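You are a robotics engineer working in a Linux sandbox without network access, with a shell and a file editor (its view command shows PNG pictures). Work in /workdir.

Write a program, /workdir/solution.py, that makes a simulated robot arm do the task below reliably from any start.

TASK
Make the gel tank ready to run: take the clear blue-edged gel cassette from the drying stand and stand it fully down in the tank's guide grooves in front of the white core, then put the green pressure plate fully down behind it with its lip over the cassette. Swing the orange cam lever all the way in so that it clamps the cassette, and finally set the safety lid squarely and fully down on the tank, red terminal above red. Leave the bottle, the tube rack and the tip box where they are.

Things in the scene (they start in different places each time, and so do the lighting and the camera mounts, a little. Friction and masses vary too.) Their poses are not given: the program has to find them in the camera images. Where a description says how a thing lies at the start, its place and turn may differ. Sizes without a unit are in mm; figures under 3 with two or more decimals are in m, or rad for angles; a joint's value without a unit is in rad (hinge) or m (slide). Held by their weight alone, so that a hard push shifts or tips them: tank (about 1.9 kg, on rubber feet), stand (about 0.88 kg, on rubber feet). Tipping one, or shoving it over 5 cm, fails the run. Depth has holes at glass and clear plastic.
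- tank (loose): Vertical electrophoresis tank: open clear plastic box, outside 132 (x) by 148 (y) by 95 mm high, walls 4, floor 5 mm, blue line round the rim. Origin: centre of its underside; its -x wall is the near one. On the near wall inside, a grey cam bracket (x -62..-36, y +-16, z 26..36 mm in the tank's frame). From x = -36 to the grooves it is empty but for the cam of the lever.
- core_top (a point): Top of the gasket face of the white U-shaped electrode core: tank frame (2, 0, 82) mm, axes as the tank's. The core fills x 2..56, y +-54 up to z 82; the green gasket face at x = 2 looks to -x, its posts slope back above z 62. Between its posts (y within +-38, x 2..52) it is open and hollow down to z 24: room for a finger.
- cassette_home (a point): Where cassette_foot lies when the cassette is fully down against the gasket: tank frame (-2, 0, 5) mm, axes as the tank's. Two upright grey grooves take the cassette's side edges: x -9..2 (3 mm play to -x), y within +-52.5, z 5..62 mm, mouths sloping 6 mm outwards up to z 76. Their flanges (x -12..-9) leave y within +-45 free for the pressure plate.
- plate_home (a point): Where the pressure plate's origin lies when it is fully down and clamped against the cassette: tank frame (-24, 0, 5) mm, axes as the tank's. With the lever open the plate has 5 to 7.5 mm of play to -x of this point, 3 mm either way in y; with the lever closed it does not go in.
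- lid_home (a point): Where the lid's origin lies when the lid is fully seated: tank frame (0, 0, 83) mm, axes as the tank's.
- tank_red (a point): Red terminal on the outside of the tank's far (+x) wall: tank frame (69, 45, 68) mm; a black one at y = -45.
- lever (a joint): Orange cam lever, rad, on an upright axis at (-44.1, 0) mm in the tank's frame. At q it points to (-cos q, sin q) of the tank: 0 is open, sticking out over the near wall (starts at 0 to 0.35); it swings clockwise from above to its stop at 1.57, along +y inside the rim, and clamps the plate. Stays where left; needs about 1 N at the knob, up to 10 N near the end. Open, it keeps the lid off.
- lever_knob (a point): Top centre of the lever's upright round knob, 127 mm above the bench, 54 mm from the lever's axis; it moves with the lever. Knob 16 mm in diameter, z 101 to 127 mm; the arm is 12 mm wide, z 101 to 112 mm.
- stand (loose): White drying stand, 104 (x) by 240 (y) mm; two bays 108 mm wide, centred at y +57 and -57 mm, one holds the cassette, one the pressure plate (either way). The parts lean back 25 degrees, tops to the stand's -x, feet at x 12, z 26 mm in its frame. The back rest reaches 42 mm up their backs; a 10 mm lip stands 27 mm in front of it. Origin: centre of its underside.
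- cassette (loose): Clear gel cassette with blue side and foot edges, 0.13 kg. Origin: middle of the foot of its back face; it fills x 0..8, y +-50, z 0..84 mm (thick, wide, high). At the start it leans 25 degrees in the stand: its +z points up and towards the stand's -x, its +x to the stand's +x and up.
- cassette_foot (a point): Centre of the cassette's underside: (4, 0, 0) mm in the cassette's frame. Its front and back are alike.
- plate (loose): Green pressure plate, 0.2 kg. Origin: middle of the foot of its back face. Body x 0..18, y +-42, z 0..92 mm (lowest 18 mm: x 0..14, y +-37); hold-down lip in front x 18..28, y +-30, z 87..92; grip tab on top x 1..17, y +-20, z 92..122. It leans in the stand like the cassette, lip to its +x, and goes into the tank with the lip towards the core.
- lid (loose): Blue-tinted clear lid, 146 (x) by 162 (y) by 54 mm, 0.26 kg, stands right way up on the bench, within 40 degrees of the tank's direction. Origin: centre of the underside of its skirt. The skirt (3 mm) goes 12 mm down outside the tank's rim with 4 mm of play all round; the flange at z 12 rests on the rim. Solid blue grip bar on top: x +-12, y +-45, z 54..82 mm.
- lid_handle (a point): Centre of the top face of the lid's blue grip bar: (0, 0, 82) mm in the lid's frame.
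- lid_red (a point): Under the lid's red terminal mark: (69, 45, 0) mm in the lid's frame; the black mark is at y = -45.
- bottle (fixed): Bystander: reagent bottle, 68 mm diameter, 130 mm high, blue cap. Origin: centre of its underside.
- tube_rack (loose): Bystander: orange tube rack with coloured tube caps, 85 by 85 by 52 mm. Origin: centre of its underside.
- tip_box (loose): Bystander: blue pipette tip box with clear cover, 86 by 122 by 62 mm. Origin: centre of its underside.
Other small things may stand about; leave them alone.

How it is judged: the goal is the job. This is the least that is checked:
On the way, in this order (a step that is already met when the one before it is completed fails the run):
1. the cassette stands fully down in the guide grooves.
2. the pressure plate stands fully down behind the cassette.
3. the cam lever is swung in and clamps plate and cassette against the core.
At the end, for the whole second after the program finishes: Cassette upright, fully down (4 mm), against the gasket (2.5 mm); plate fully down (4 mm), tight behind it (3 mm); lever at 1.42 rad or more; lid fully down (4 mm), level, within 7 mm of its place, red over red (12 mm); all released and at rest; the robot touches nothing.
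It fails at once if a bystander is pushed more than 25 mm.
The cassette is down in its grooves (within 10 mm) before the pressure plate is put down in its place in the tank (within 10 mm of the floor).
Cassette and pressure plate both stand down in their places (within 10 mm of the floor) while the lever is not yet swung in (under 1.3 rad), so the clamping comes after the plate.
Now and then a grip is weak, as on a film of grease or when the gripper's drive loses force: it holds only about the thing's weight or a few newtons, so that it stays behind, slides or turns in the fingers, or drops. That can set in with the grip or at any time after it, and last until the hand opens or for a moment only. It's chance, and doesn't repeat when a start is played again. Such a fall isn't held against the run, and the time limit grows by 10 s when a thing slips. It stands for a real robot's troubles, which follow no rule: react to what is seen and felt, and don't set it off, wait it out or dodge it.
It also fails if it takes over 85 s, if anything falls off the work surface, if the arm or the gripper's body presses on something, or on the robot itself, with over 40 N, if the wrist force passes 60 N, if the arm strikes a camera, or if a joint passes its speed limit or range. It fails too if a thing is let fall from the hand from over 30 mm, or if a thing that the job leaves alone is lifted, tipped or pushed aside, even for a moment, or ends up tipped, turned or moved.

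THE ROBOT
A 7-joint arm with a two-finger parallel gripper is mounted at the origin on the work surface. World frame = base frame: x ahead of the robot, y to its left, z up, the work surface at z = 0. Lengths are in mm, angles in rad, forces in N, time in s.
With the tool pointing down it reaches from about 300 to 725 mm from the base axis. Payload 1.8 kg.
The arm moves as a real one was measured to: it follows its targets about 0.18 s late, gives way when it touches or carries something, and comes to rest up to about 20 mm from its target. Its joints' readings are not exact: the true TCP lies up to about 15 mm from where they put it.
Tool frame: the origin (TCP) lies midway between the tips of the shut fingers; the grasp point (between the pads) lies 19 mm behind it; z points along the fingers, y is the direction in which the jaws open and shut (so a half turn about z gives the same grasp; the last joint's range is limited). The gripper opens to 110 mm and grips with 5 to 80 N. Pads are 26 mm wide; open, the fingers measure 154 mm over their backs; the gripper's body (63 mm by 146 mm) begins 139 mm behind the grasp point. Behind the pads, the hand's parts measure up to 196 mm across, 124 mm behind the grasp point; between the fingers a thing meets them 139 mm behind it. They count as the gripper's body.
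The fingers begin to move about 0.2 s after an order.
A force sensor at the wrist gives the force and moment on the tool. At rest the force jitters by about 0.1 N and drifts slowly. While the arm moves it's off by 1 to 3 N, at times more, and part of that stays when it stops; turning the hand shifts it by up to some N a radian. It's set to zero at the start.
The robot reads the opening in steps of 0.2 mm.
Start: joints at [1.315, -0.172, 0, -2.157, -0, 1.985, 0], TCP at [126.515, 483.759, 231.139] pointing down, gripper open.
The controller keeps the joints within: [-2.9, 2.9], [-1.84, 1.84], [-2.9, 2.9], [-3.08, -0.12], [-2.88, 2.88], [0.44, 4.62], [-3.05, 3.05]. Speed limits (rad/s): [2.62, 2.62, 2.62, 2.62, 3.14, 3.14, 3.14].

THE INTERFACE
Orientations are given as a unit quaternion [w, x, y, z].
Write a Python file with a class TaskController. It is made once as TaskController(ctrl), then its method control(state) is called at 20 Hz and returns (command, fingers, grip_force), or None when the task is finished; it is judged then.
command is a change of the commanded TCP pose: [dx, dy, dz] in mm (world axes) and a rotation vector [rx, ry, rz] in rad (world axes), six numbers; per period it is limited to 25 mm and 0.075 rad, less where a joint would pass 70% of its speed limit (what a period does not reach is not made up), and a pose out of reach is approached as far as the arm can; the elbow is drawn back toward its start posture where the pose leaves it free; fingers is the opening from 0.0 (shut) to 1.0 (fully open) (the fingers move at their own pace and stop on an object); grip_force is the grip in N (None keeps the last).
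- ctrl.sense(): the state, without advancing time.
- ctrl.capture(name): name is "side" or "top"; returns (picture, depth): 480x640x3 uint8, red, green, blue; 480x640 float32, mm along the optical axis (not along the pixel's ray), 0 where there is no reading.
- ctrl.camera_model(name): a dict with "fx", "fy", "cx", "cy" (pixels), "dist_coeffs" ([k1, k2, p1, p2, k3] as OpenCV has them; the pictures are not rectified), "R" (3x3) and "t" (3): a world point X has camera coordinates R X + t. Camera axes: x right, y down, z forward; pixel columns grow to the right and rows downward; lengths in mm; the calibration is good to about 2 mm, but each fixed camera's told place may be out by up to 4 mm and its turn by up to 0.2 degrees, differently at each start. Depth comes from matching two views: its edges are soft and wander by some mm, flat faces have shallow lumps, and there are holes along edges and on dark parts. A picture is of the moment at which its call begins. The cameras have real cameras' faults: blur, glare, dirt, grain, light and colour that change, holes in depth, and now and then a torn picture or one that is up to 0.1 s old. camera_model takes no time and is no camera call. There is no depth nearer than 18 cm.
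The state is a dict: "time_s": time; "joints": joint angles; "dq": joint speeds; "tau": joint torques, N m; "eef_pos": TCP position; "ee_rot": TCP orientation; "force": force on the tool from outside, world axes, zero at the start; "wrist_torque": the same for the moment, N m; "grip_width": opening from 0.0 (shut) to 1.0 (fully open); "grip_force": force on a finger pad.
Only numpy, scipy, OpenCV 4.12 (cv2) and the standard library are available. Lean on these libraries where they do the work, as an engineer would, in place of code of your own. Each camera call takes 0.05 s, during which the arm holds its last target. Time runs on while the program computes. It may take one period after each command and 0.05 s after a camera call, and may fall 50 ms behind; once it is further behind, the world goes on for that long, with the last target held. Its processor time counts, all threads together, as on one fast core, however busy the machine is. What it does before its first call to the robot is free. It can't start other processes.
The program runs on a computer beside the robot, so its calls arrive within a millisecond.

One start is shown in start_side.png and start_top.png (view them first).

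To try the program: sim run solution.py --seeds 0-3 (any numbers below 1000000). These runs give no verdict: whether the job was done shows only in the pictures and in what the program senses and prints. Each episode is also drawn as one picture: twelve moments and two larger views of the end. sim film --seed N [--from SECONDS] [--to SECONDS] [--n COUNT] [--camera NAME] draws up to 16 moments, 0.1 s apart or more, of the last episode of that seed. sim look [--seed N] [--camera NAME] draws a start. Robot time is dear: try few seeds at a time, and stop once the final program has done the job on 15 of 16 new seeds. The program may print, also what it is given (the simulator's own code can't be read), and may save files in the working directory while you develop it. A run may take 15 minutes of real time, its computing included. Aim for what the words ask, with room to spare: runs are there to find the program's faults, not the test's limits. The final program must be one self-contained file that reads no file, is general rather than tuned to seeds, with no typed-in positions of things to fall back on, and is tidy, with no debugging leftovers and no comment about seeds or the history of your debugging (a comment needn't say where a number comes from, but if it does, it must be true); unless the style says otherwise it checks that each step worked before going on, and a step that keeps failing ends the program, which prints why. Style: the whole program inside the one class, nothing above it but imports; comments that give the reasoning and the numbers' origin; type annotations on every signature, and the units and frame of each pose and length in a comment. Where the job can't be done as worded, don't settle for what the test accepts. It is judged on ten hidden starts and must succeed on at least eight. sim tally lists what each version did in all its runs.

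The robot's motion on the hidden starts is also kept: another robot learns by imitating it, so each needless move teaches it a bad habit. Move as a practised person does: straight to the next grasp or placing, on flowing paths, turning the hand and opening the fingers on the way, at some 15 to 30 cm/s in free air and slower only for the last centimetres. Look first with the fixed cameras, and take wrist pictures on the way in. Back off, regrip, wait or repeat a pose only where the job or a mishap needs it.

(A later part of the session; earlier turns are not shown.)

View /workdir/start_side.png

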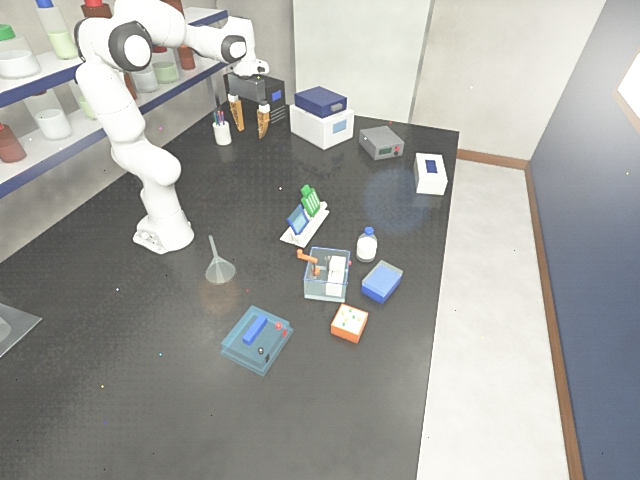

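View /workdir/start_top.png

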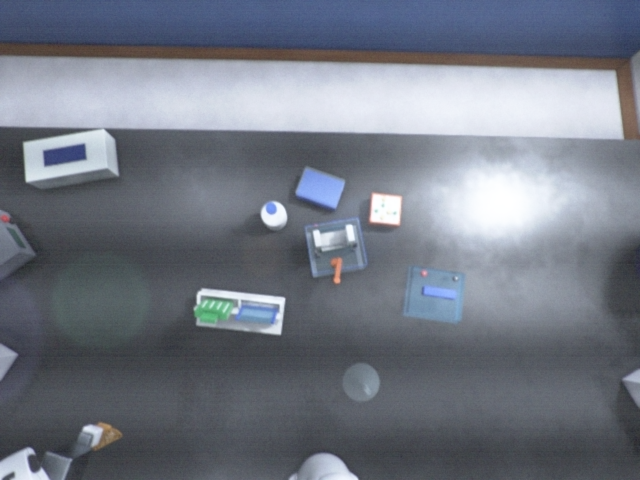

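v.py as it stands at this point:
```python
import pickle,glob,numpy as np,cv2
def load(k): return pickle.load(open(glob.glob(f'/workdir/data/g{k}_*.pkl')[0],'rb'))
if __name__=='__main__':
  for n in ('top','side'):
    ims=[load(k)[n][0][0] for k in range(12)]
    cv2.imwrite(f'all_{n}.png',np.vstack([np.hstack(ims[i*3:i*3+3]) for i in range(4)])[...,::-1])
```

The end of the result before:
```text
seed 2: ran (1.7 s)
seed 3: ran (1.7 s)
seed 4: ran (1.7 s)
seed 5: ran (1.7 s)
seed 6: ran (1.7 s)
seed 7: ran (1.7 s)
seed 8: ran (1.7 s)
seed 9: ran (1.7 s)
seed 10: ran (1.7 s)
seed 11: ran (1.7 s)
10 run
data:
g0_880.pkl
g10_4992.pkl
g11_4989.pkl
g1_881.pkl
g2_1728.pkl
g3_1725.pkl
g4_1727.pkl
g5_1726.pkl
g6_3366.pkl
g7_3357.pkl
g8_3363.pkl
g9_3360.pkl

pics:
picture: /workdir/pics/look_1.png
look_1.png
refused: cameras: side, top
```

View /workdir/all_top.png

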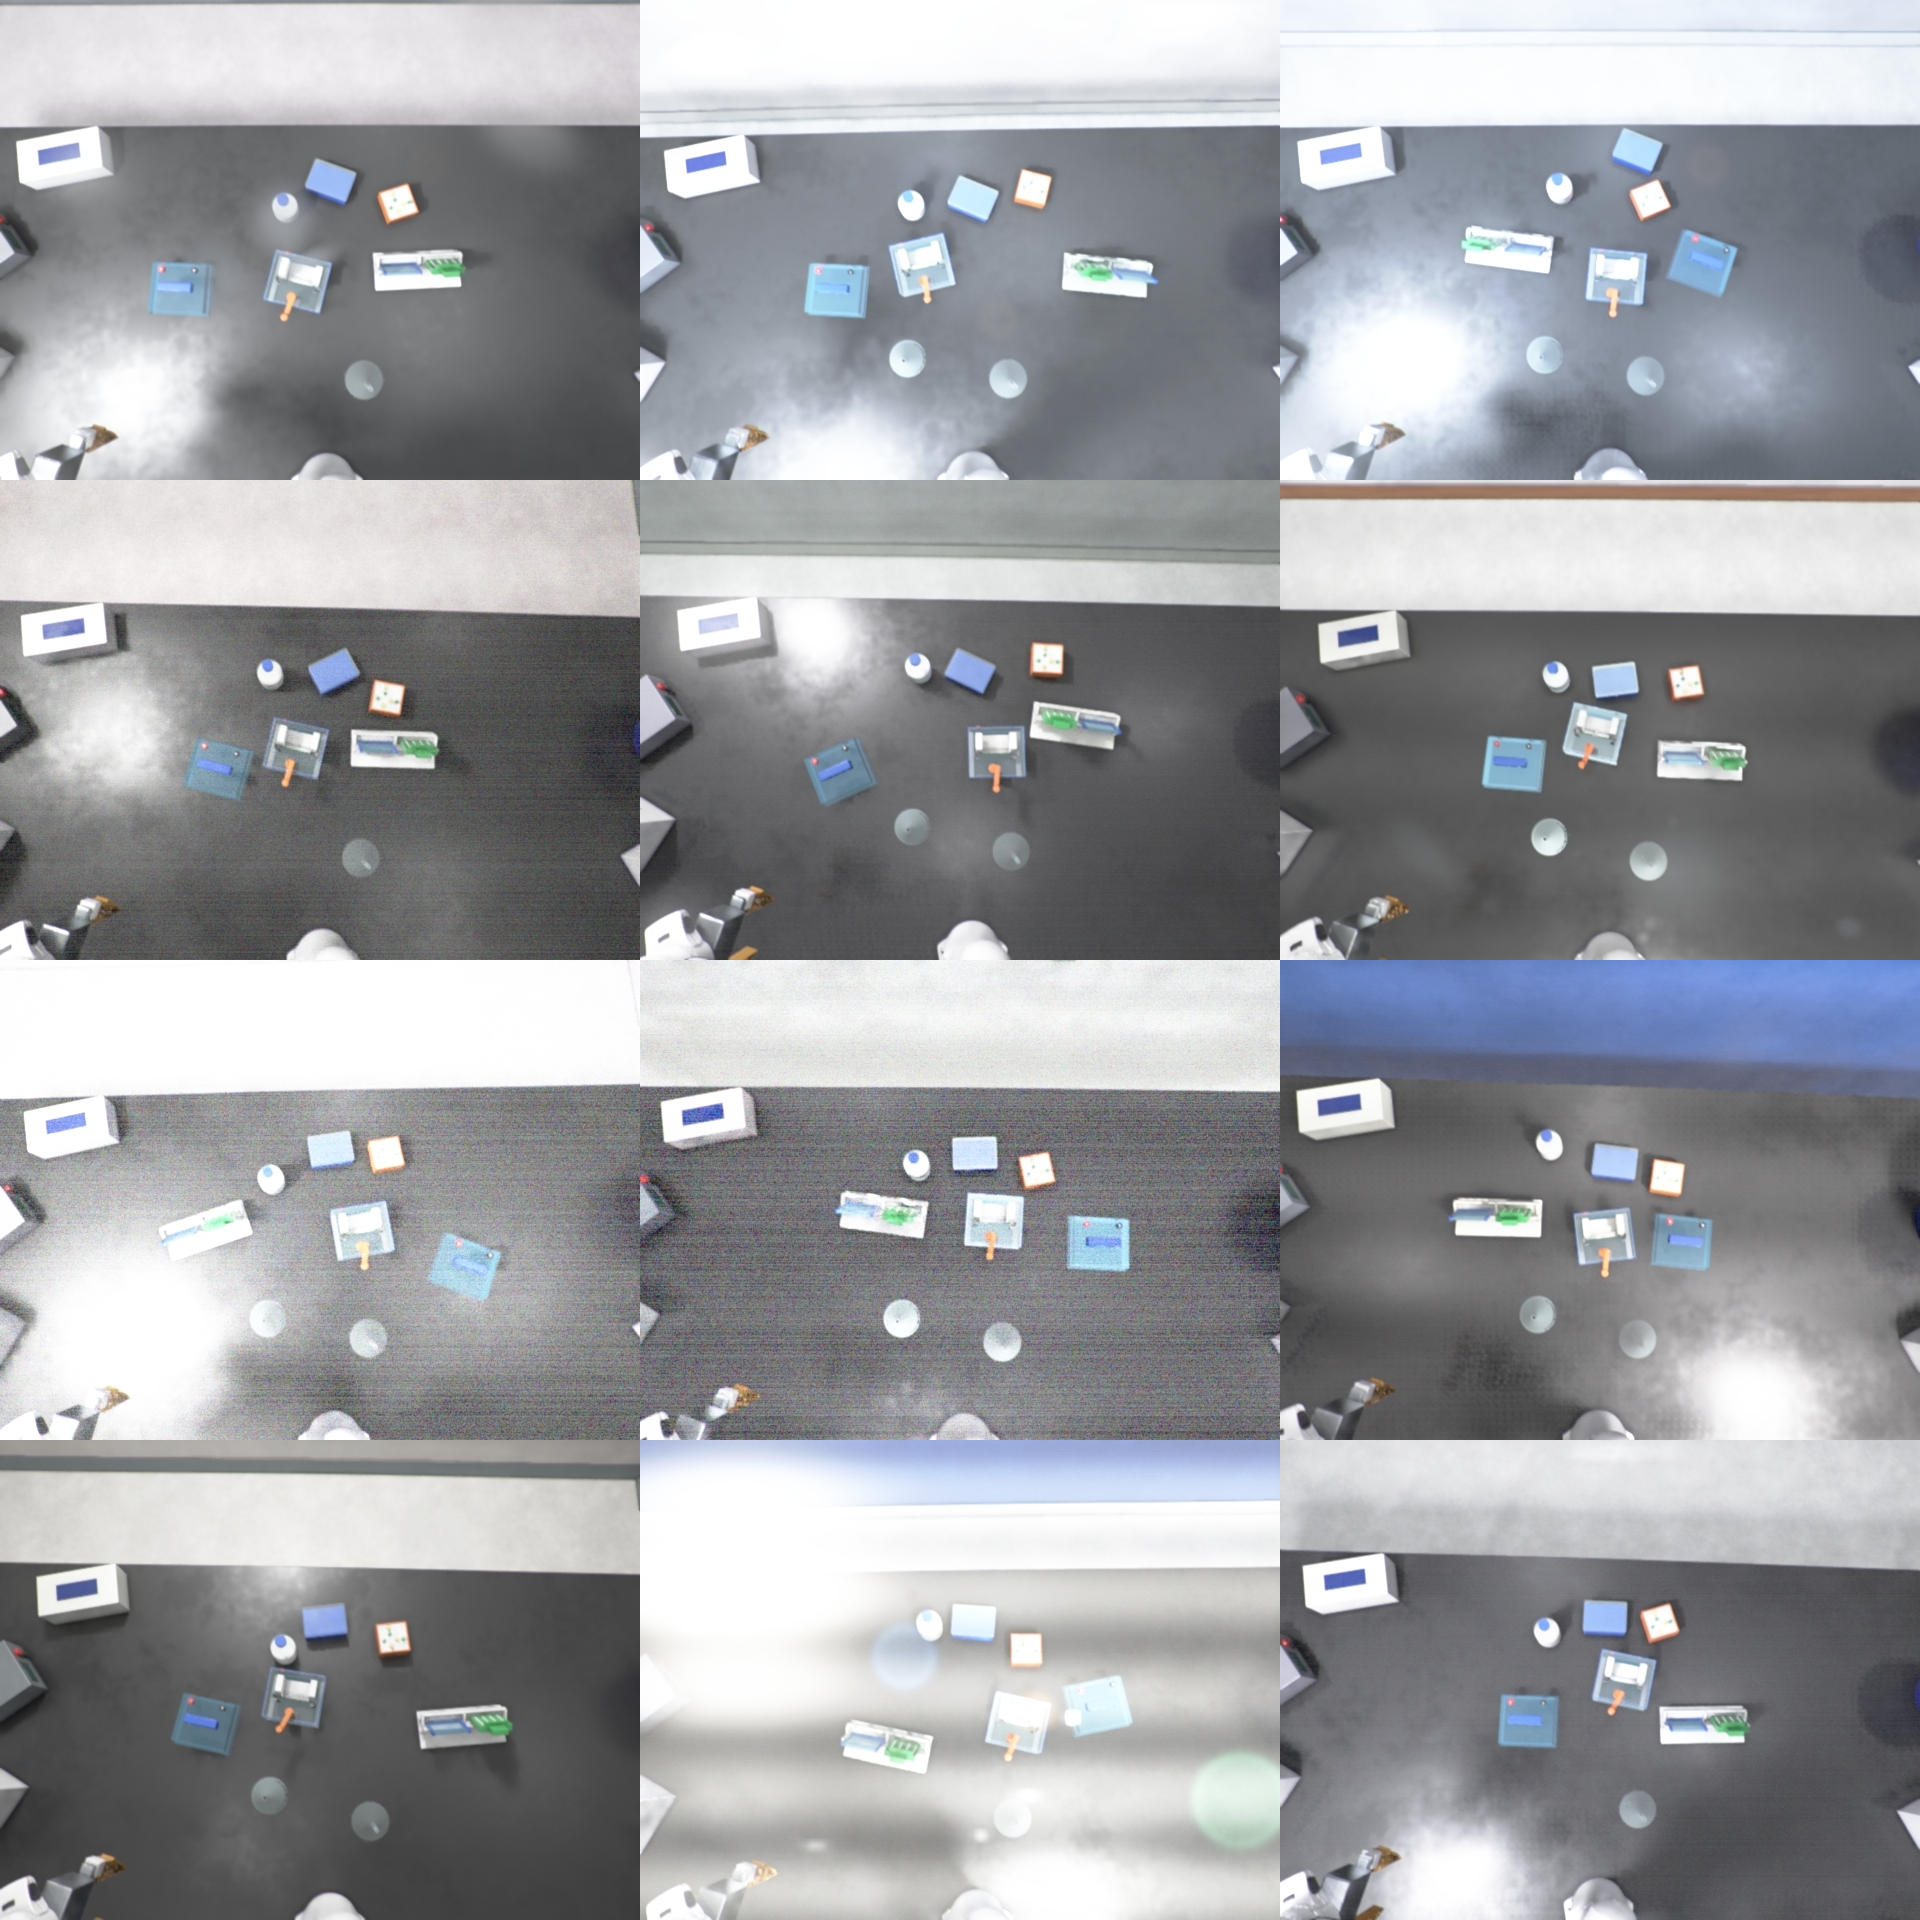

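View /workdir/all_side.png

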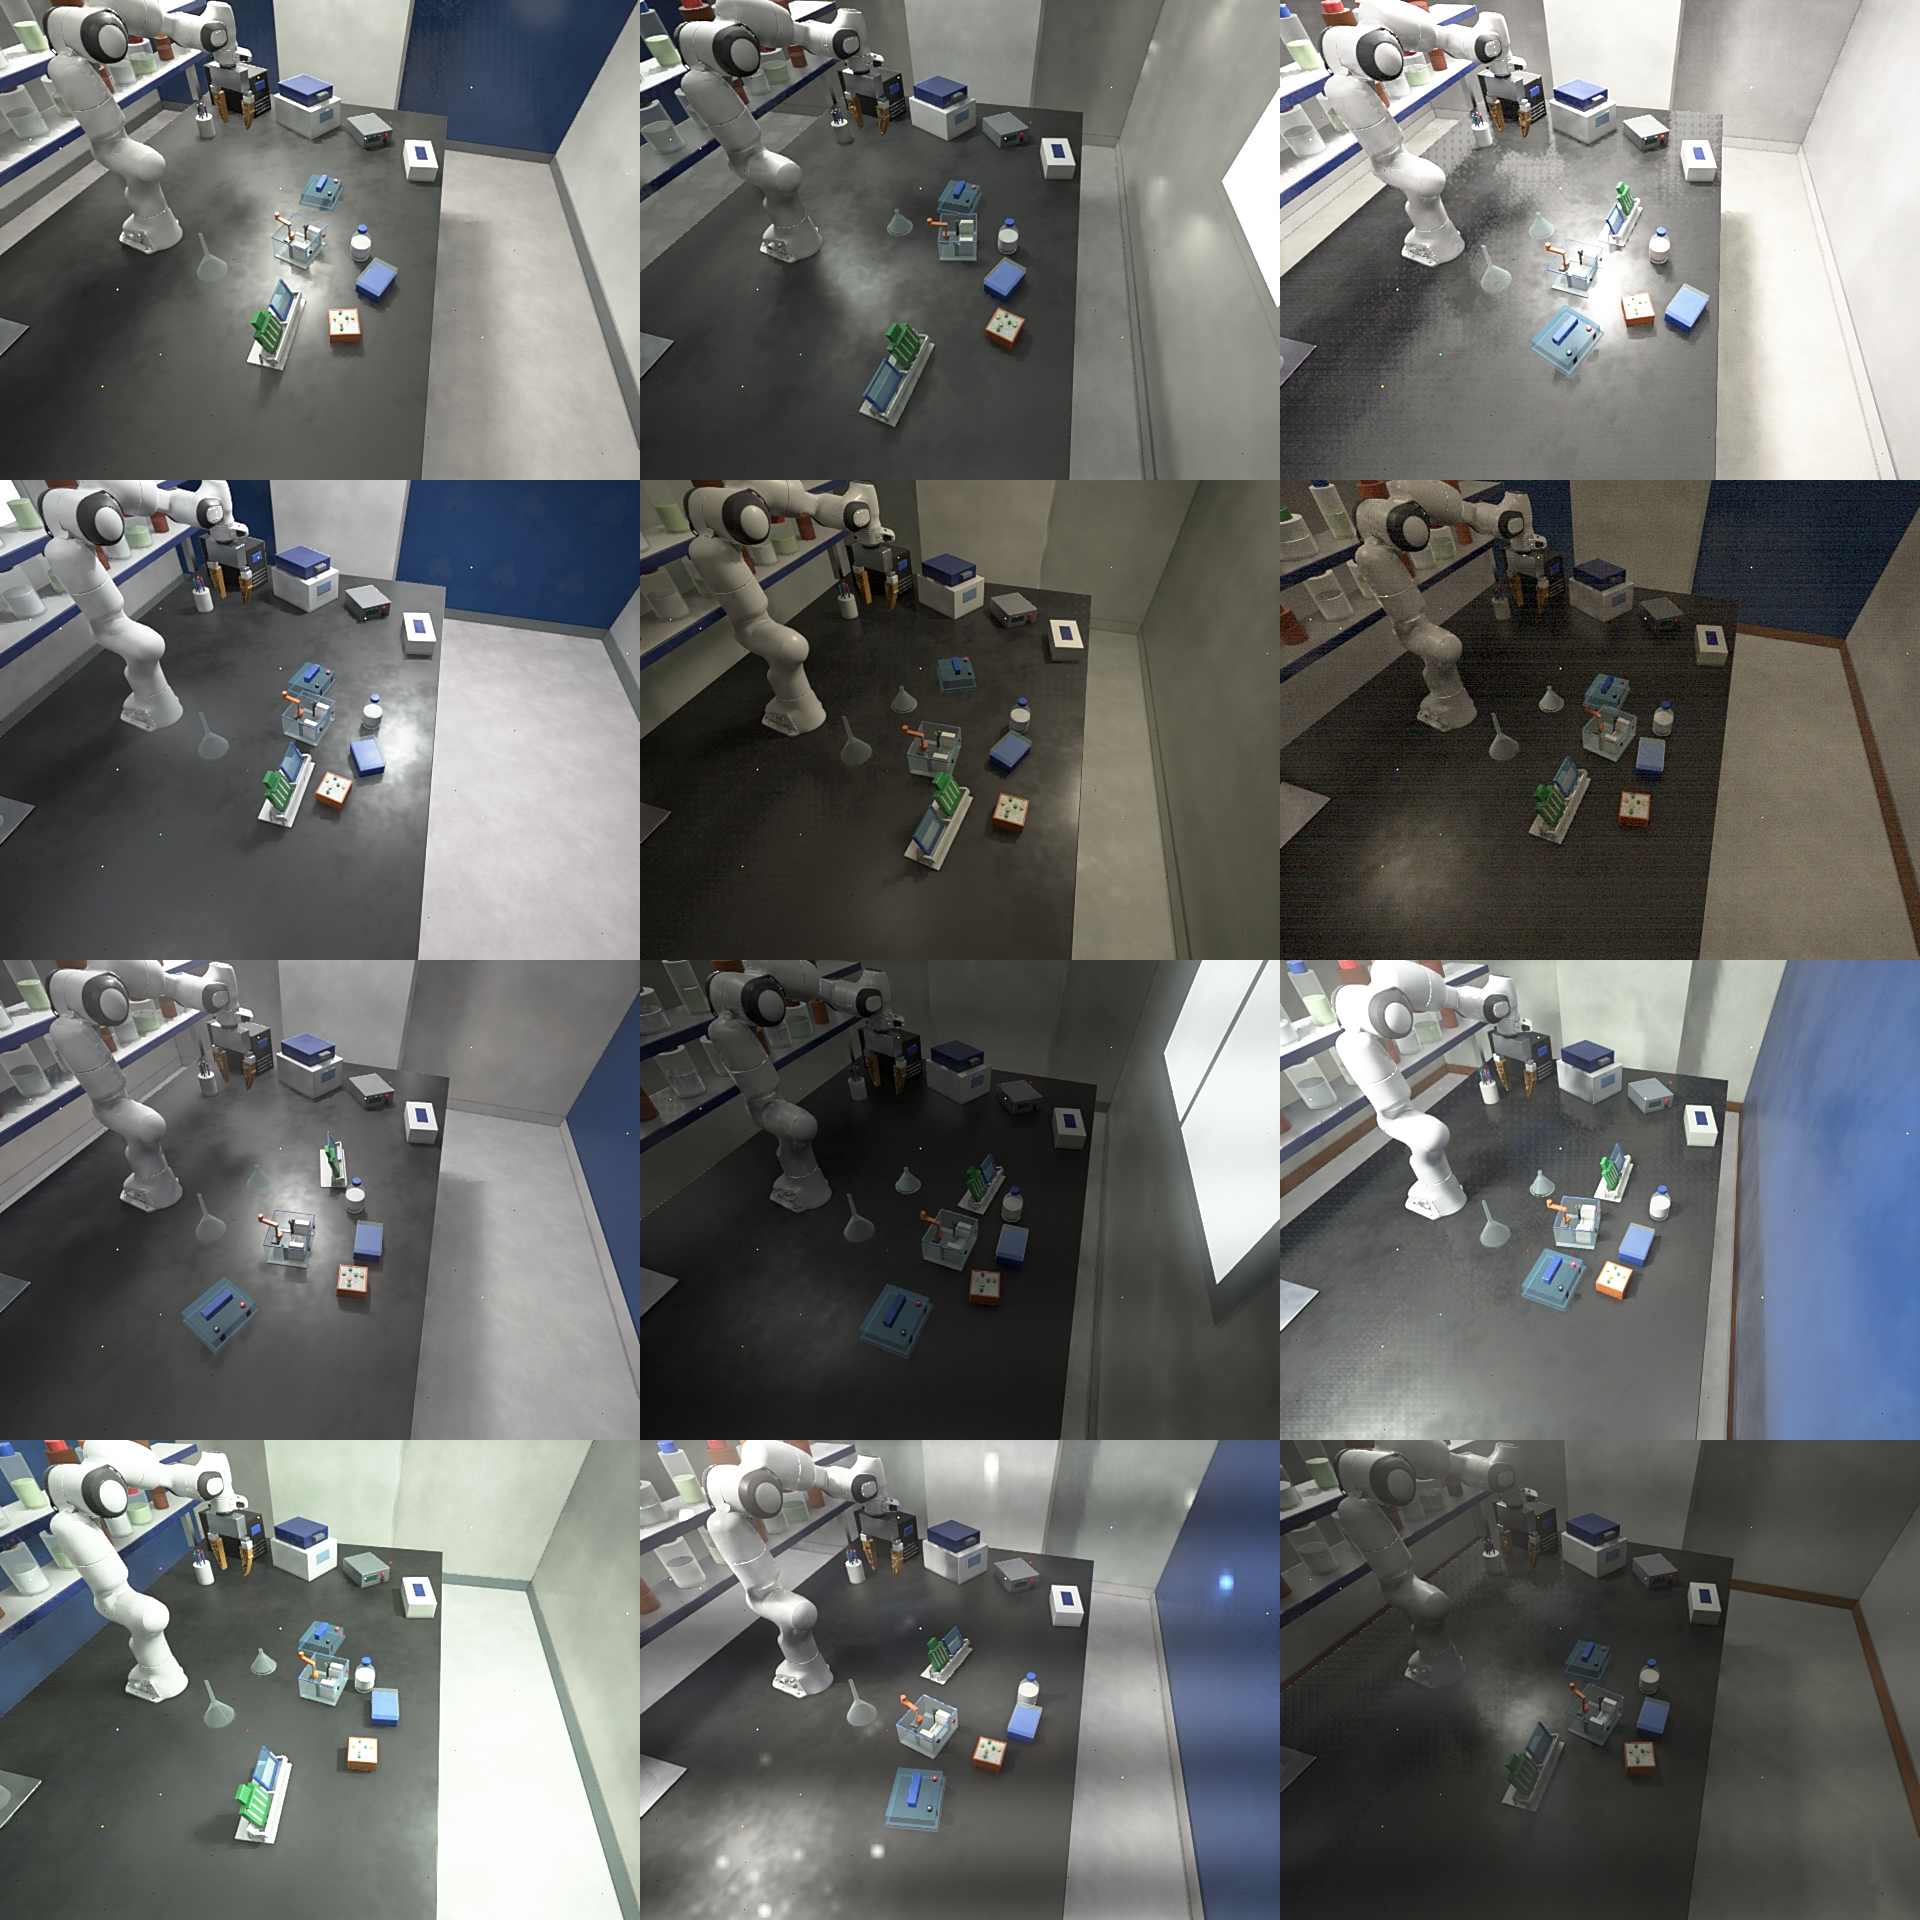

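```bash
cd /workdir; cat > v2.py <<'E'
from v import *
import sys
def cloud(dep,m):
    K=np.array([[m['fx'],0,m['cx']],[0,m['fy'],m['cy']],[0,0,1]])
    u,v=np.meshgrid(np.arange(640.),np.arange(480.))
    r=cv2.undistortPoints(np.stack([u,v],-1).reshape(-1,1,2),K,m['dist_coeffs']).reshape(480,640,2)
    P=np.dstack([r,np.ones((480,640))])*dep[...,None]
    return (P-m['t'])@m['R']
if __name__=='__main__':
  k=int(sys.argv[1]); d=load(k); out=[]
  for n,(x0,y0,w,h) in (('top',(140,220,340,120)),('side',(220,160,170,220))):
    im=np.mean([c[0] for c in d[n]],0).astype(np.uint8); dep=d[n][0][1]
    z=cloud(dep,d[n+'_m'])[...,2]
    zc=cv2.applyColorMap(np.clip((z+10)/160*255,0,255).astype(np.uint8),cv2.COLORMAP_TURBO); zc[dep==0]=0
    f=lambda a,i:cv2.resize(a[y0:y0+h,x0:x0+w],None,fx=5,fy=5,interpolation=i)
    a,b=f(im[...,::-1],cv2.INTER_CUBIC),f(zc,cv2.INTER_NEAREST)
    out.append(np.vstack([a,b]) if n=='top' else np.hstack([a,b]))
  cv2.imwrite('a.png',out[0]);cv2.imwrite('b.png',out[1])
E
python3 v2.py 0
```

View /workdir/a.png

View /workdir/b.png

View /workdir/pics/look_1.png

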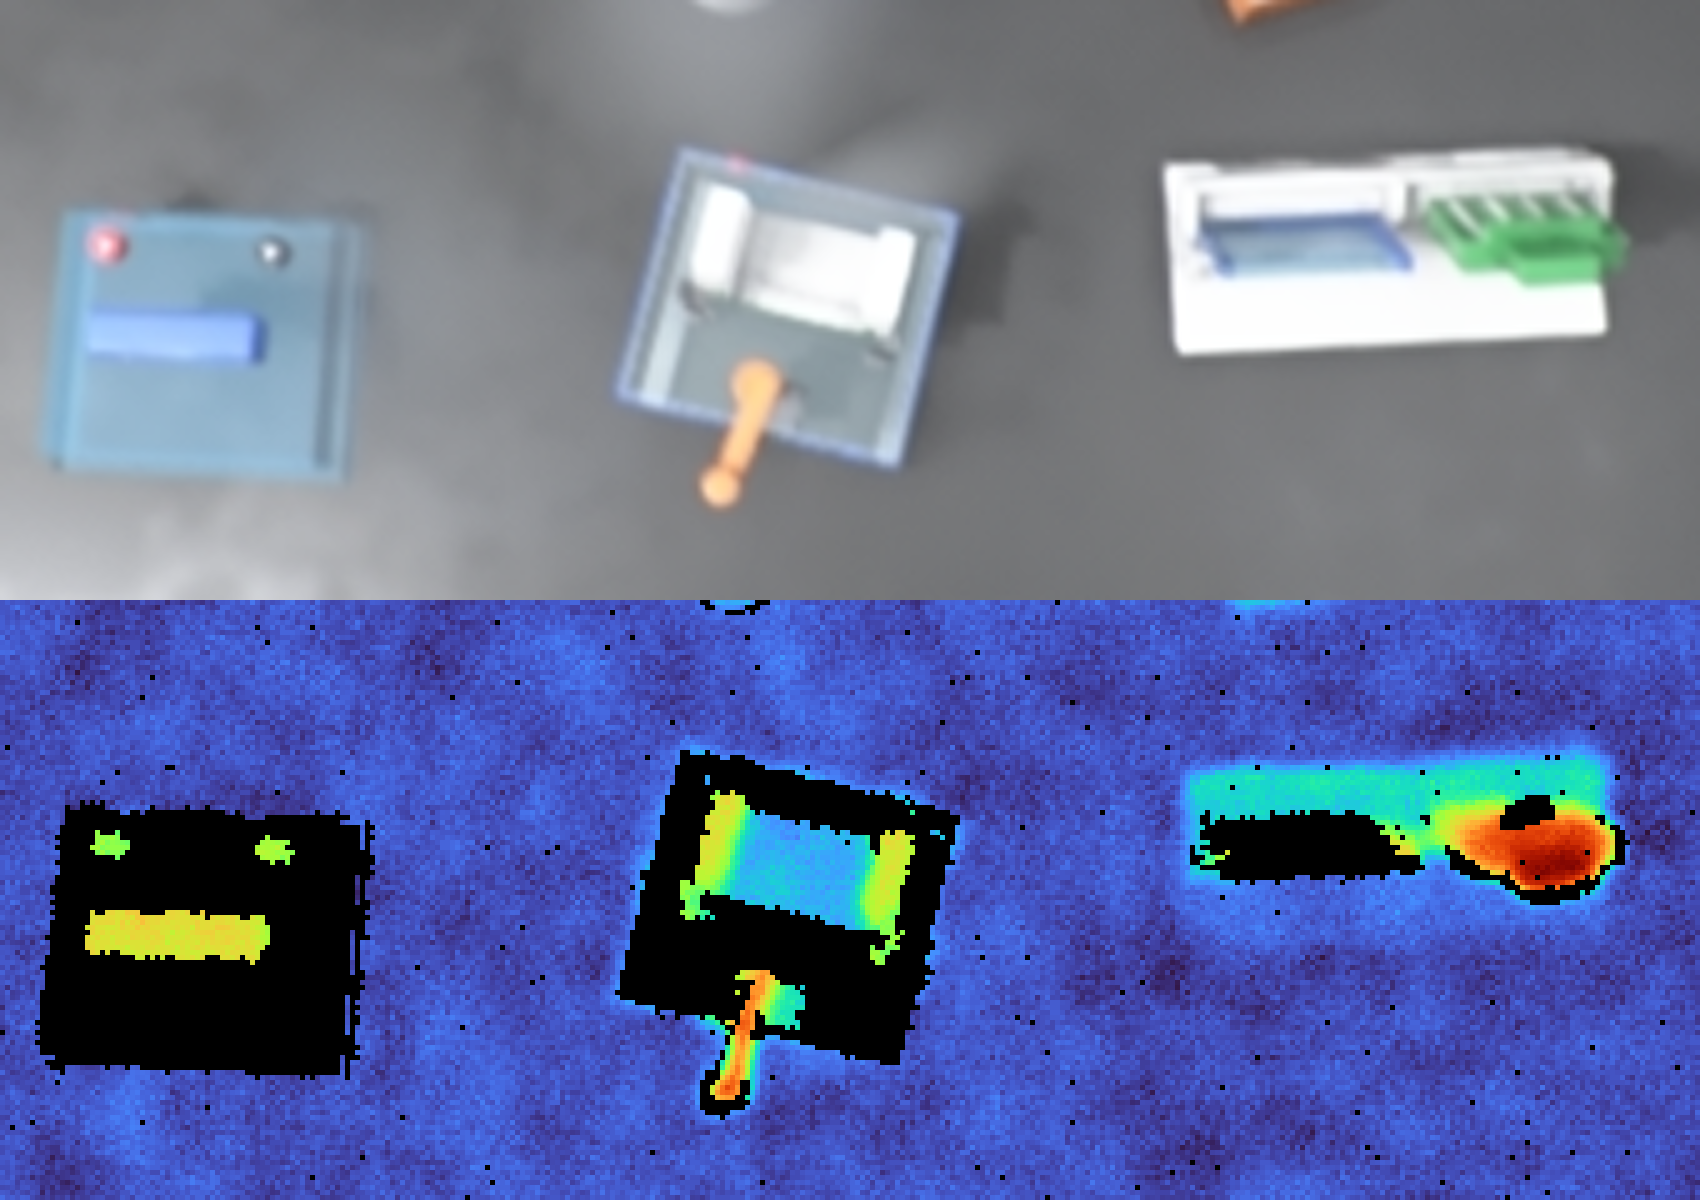

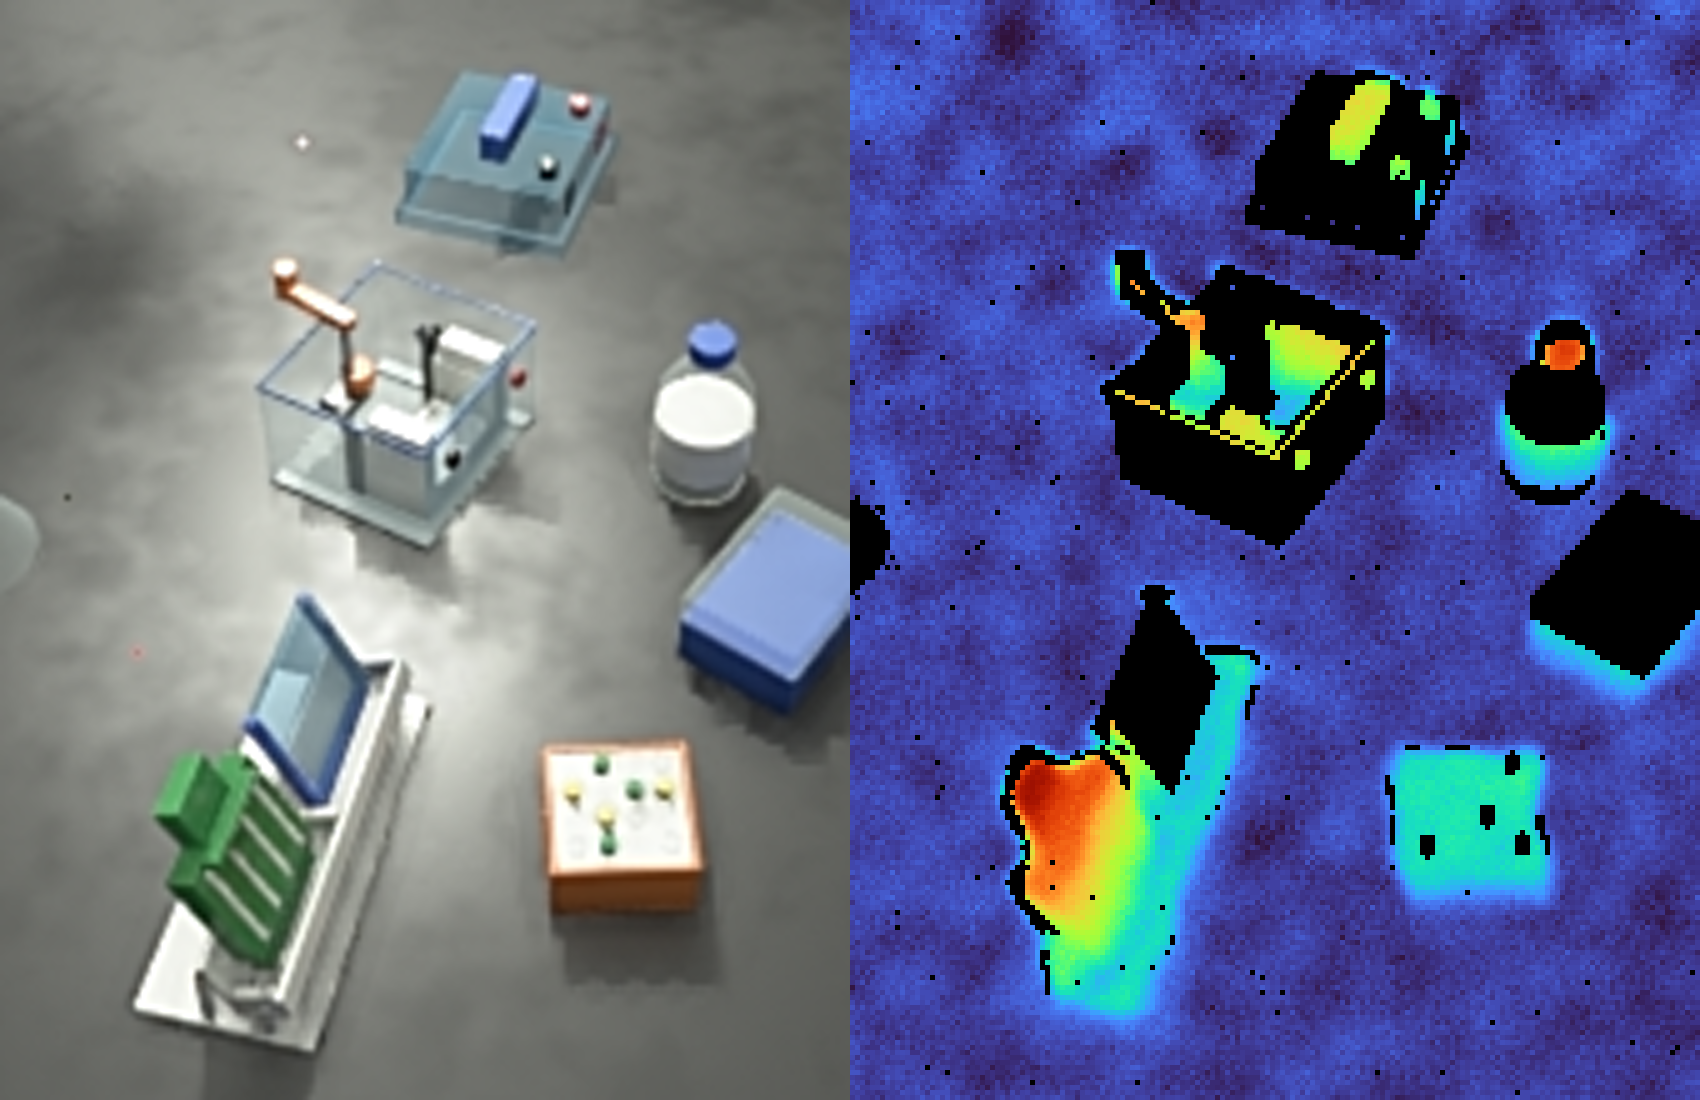

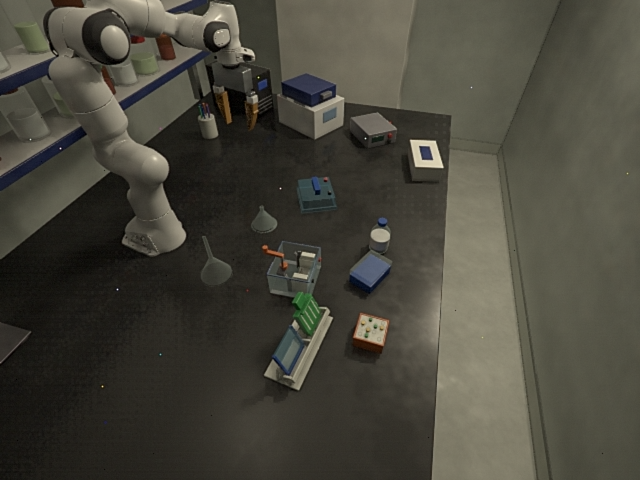

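```bash
cd /workdir; cat > v3.py <<'E'
from v2 import *
for k in range(12):
  d=load(k)
  for n in ('top','side'):
    m=d[n+'_m']; Ps=[cloud(c[1],m) for c in d[n]]
    P=Ps[0]; ok=np.all([c[1]>0 for c in d[n]],0)&(abs(P[...,2])<20)&(P[...,0]>250)&(P[...,0]<750)&(abs(P[...,1])<450)
    A=np.c_[(P[ok][:,:2]-[500,0])/1000,np.ones(ok.sum())]; z=np.mean([p[ok][:,2] for p in Ps],0)
    w=np.linalg.lstsq(A,z,rcond=None)[0]
    print(k,n,(-m['R'].T@m['t']).round(),w.round(1),'sd mean',(z-A@w).std().round(2),'sd1',(P[ok][:,2]-A@w).std().round(2),'diff',((Ps[0]-Ps[3])[ok][:,2].std()/1.41).round(2),'holes',np.mean(d[n][0][1][150:400,150:450]==0).round(3), [int(c[0].mean()) for c in d[n]])
rows=[]
for k in (1,6,7,10):
  d=load(k); r=[]
  im=np.mean([c[0] for c in d['top']],0).astype(np.uint8)[...,::-1]; h=np.mean([c[1]==0 for c in d['top']],0)
  f=lambda a:cv2.resize(a[215:335,150:530],None,fx=2.5,fy=2.5,interpolation=cv2.INTER_CUBIC)
  rows.append(np.hstack([f(im),f(np.dstack([255-h*255]*3).astype(np.uint8))]))
cv2.imwrite('a.png',np.vstack(rows))
rows=[]
for k in (2,5,7,11):
  d=load(k); r=[]
  im=np.mean([c[0] for c in d['side']],0);im=(im/np.percentile(im[160:400,200:400],99)*255).clip(0,255).astype(np.uint8)[...,::-1]; h=np.mean([c[1]==0 for c in d['side']],0)
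  f=lambda a:cv2.resize(a[170:400,210:380],None,fx=2.8,fy=2.8,interpolation=cv2.INTER_CUBIC)
  rows.append(np.vstack([f(im),f(np.dstack([255-h*255]*3).astype(np.uint8))]))
cv2.imwrite('b.png',np.hstack(rows))
E
python3 v3.py
```

View /workdir/a.png

View /workdir/b.png

```text
0 top [ 420.    8. 1222.] [1.3 0.9 4.3] sd mean 2.67 sd1 3.6 diff 2.93 holes 0.12 [154, 153, 152, 153]
0 side [ 833. -761.  911.] [-2.6  0.3  1.1] sd mean 2.89 sd1 3.47 diff 2.33 holes 0.098 [119, 119, 119, 119]
1 top [ 405.   18. 1245.] [ 0.   3.9 -2. ] sd mean 3.28 sd1 3.98 diff 2.98 holes 0.124 [175, 169, 169, 169]
1 side [ 833. -747.  925.] [-0.9 -1.   0. ] sd mean 2.86 sd1 3.38 diff 2.38 holes 0.103 [99, 97, 99, 98]
2 top [ 414.   30. 1236.] [1.7 0.8 1.3] sd mean 2.69 sd1 3.67 diff 2.93 holes 0.123 [183, 179, 183, 183]
2 side [ 817. -750.  929.] [-0.3  1.8  2.4] sd mean 2.67 sd1 3.29 diff 2.28 holes 0.122 [170, 168, 169, 169]
3 top [ 415.   36. 1248.] [ 5.1 -0.6 -0.7] sd mean 3.12 sd1 3.97 diff 2.93 holes 0.117 [142, 139, 144, 144]
3 side [ 828. -744.  946.] [ 6.4  1.6 -0.8] sd mean 3.06 sd1 3.65 diff 2.4 holes 0.094 [118, 118, 118, 118]
4 top [ 428.   19. 1249.] [ 1.5 -3.4  3.5] sd mean 2.83 sd1 3.7 diff 3.05 holes 0.126 [128, 130, 128, 126]
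4 side [ 813. -739.  911.] [ 3.6 -3.1 -5.2] sd mean 3.49 sd1 3.83 diff 2.35 holes 0.129 [67, 67, 67, 67]
5 top [ 406.    5. 1249.] [ 0.2 -1.5  1.3] sd mean 2.89 sd1 3.77 diff 2.97 holes 0.128 [135, 135, 136, 135]
5 side [ 848. -773.  940.] [ 1.3  2.2 -2.2] sd mean 3.27 sd1 3.88 diff 2.46 holes 0.135 [63, 62, 62, 62]
6 top [ 413.   17. 1248.] [1.2 0.2 2.8] sd mean 2.7 sd1 3.75 diff 2.98 holes 0.109 [196, 196, 197, 197]
6 side [ 847. -745.  934.] [-0.9  4.9  1.5] sd mean 2.59 sd1 3.24 diff 2.38 holes 0.12 [107, 110, 108, 109]
7 top [ 442.    4. 1237.] [ 4.3 -3.1 -4.5] sd mean 3.52 sd1 4.31 diff 3.05 holes 0.114 [155, 155, 156, 158]
7 side [ 834. -762.  923.] [6.4 1.5 3.1] sd mean 2.76 sd1 3.49 diff 2.36 holes 0.23 [62, 62, 63, 62]
8 top [ 436.   28. 1239.] [ 4.7  2.2 -8.5] sd mean 4.07 sd1 4.76 diff 3.05 holes 0.136 [131, 131, 130, 133]
8 side [ 848. -758.  948.] [ 1.1 -1.3 -2.8] sd mean 3.31 sd1 3.91 diff 2.5 holes 0.11 [130, 130, 130, 128]
9 top [ 403.   10. 1228.] [ 3.9 -1.1  2.1] sd mean 2.72 sd1 3.58 diff 2.99 holes 0.13 [120, 123, 124, 127]
9 side [ 815. -766.  930.] [ 1.3 -1.3 -1.1] sd mean 3.01 sd1 3.51 diff 2.35 holes 0.102 [150, 149, 150, 150]
10 top [ 412.   10. 1254.] [-2.1 -1.3  4.1] sd mean 2.75 sd1 3.71 diff 3.03 holes 0.098 [217, 221, 219, 223]
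10 side [ 839. -763.  951.] [-1.2  2.   4.1] sd mean 2.76 sd1 3.44 diff 2.45 holes 0.116 [114, 112, 118, 112]
11 top [ 441.   10. 1254.] [ 0.8  1.5 -2.6] sd mean 3.24 sd1 4.04 diff 3.06 holes 0.115 [143, 143, 143, 142]
11 side [ 850. -744.  949.] [-2.7  1.6  0.8] sd mean 3.0 sd1 3.5 diff 2.39 holes 0.103 [61, 61, 62, 61]
```

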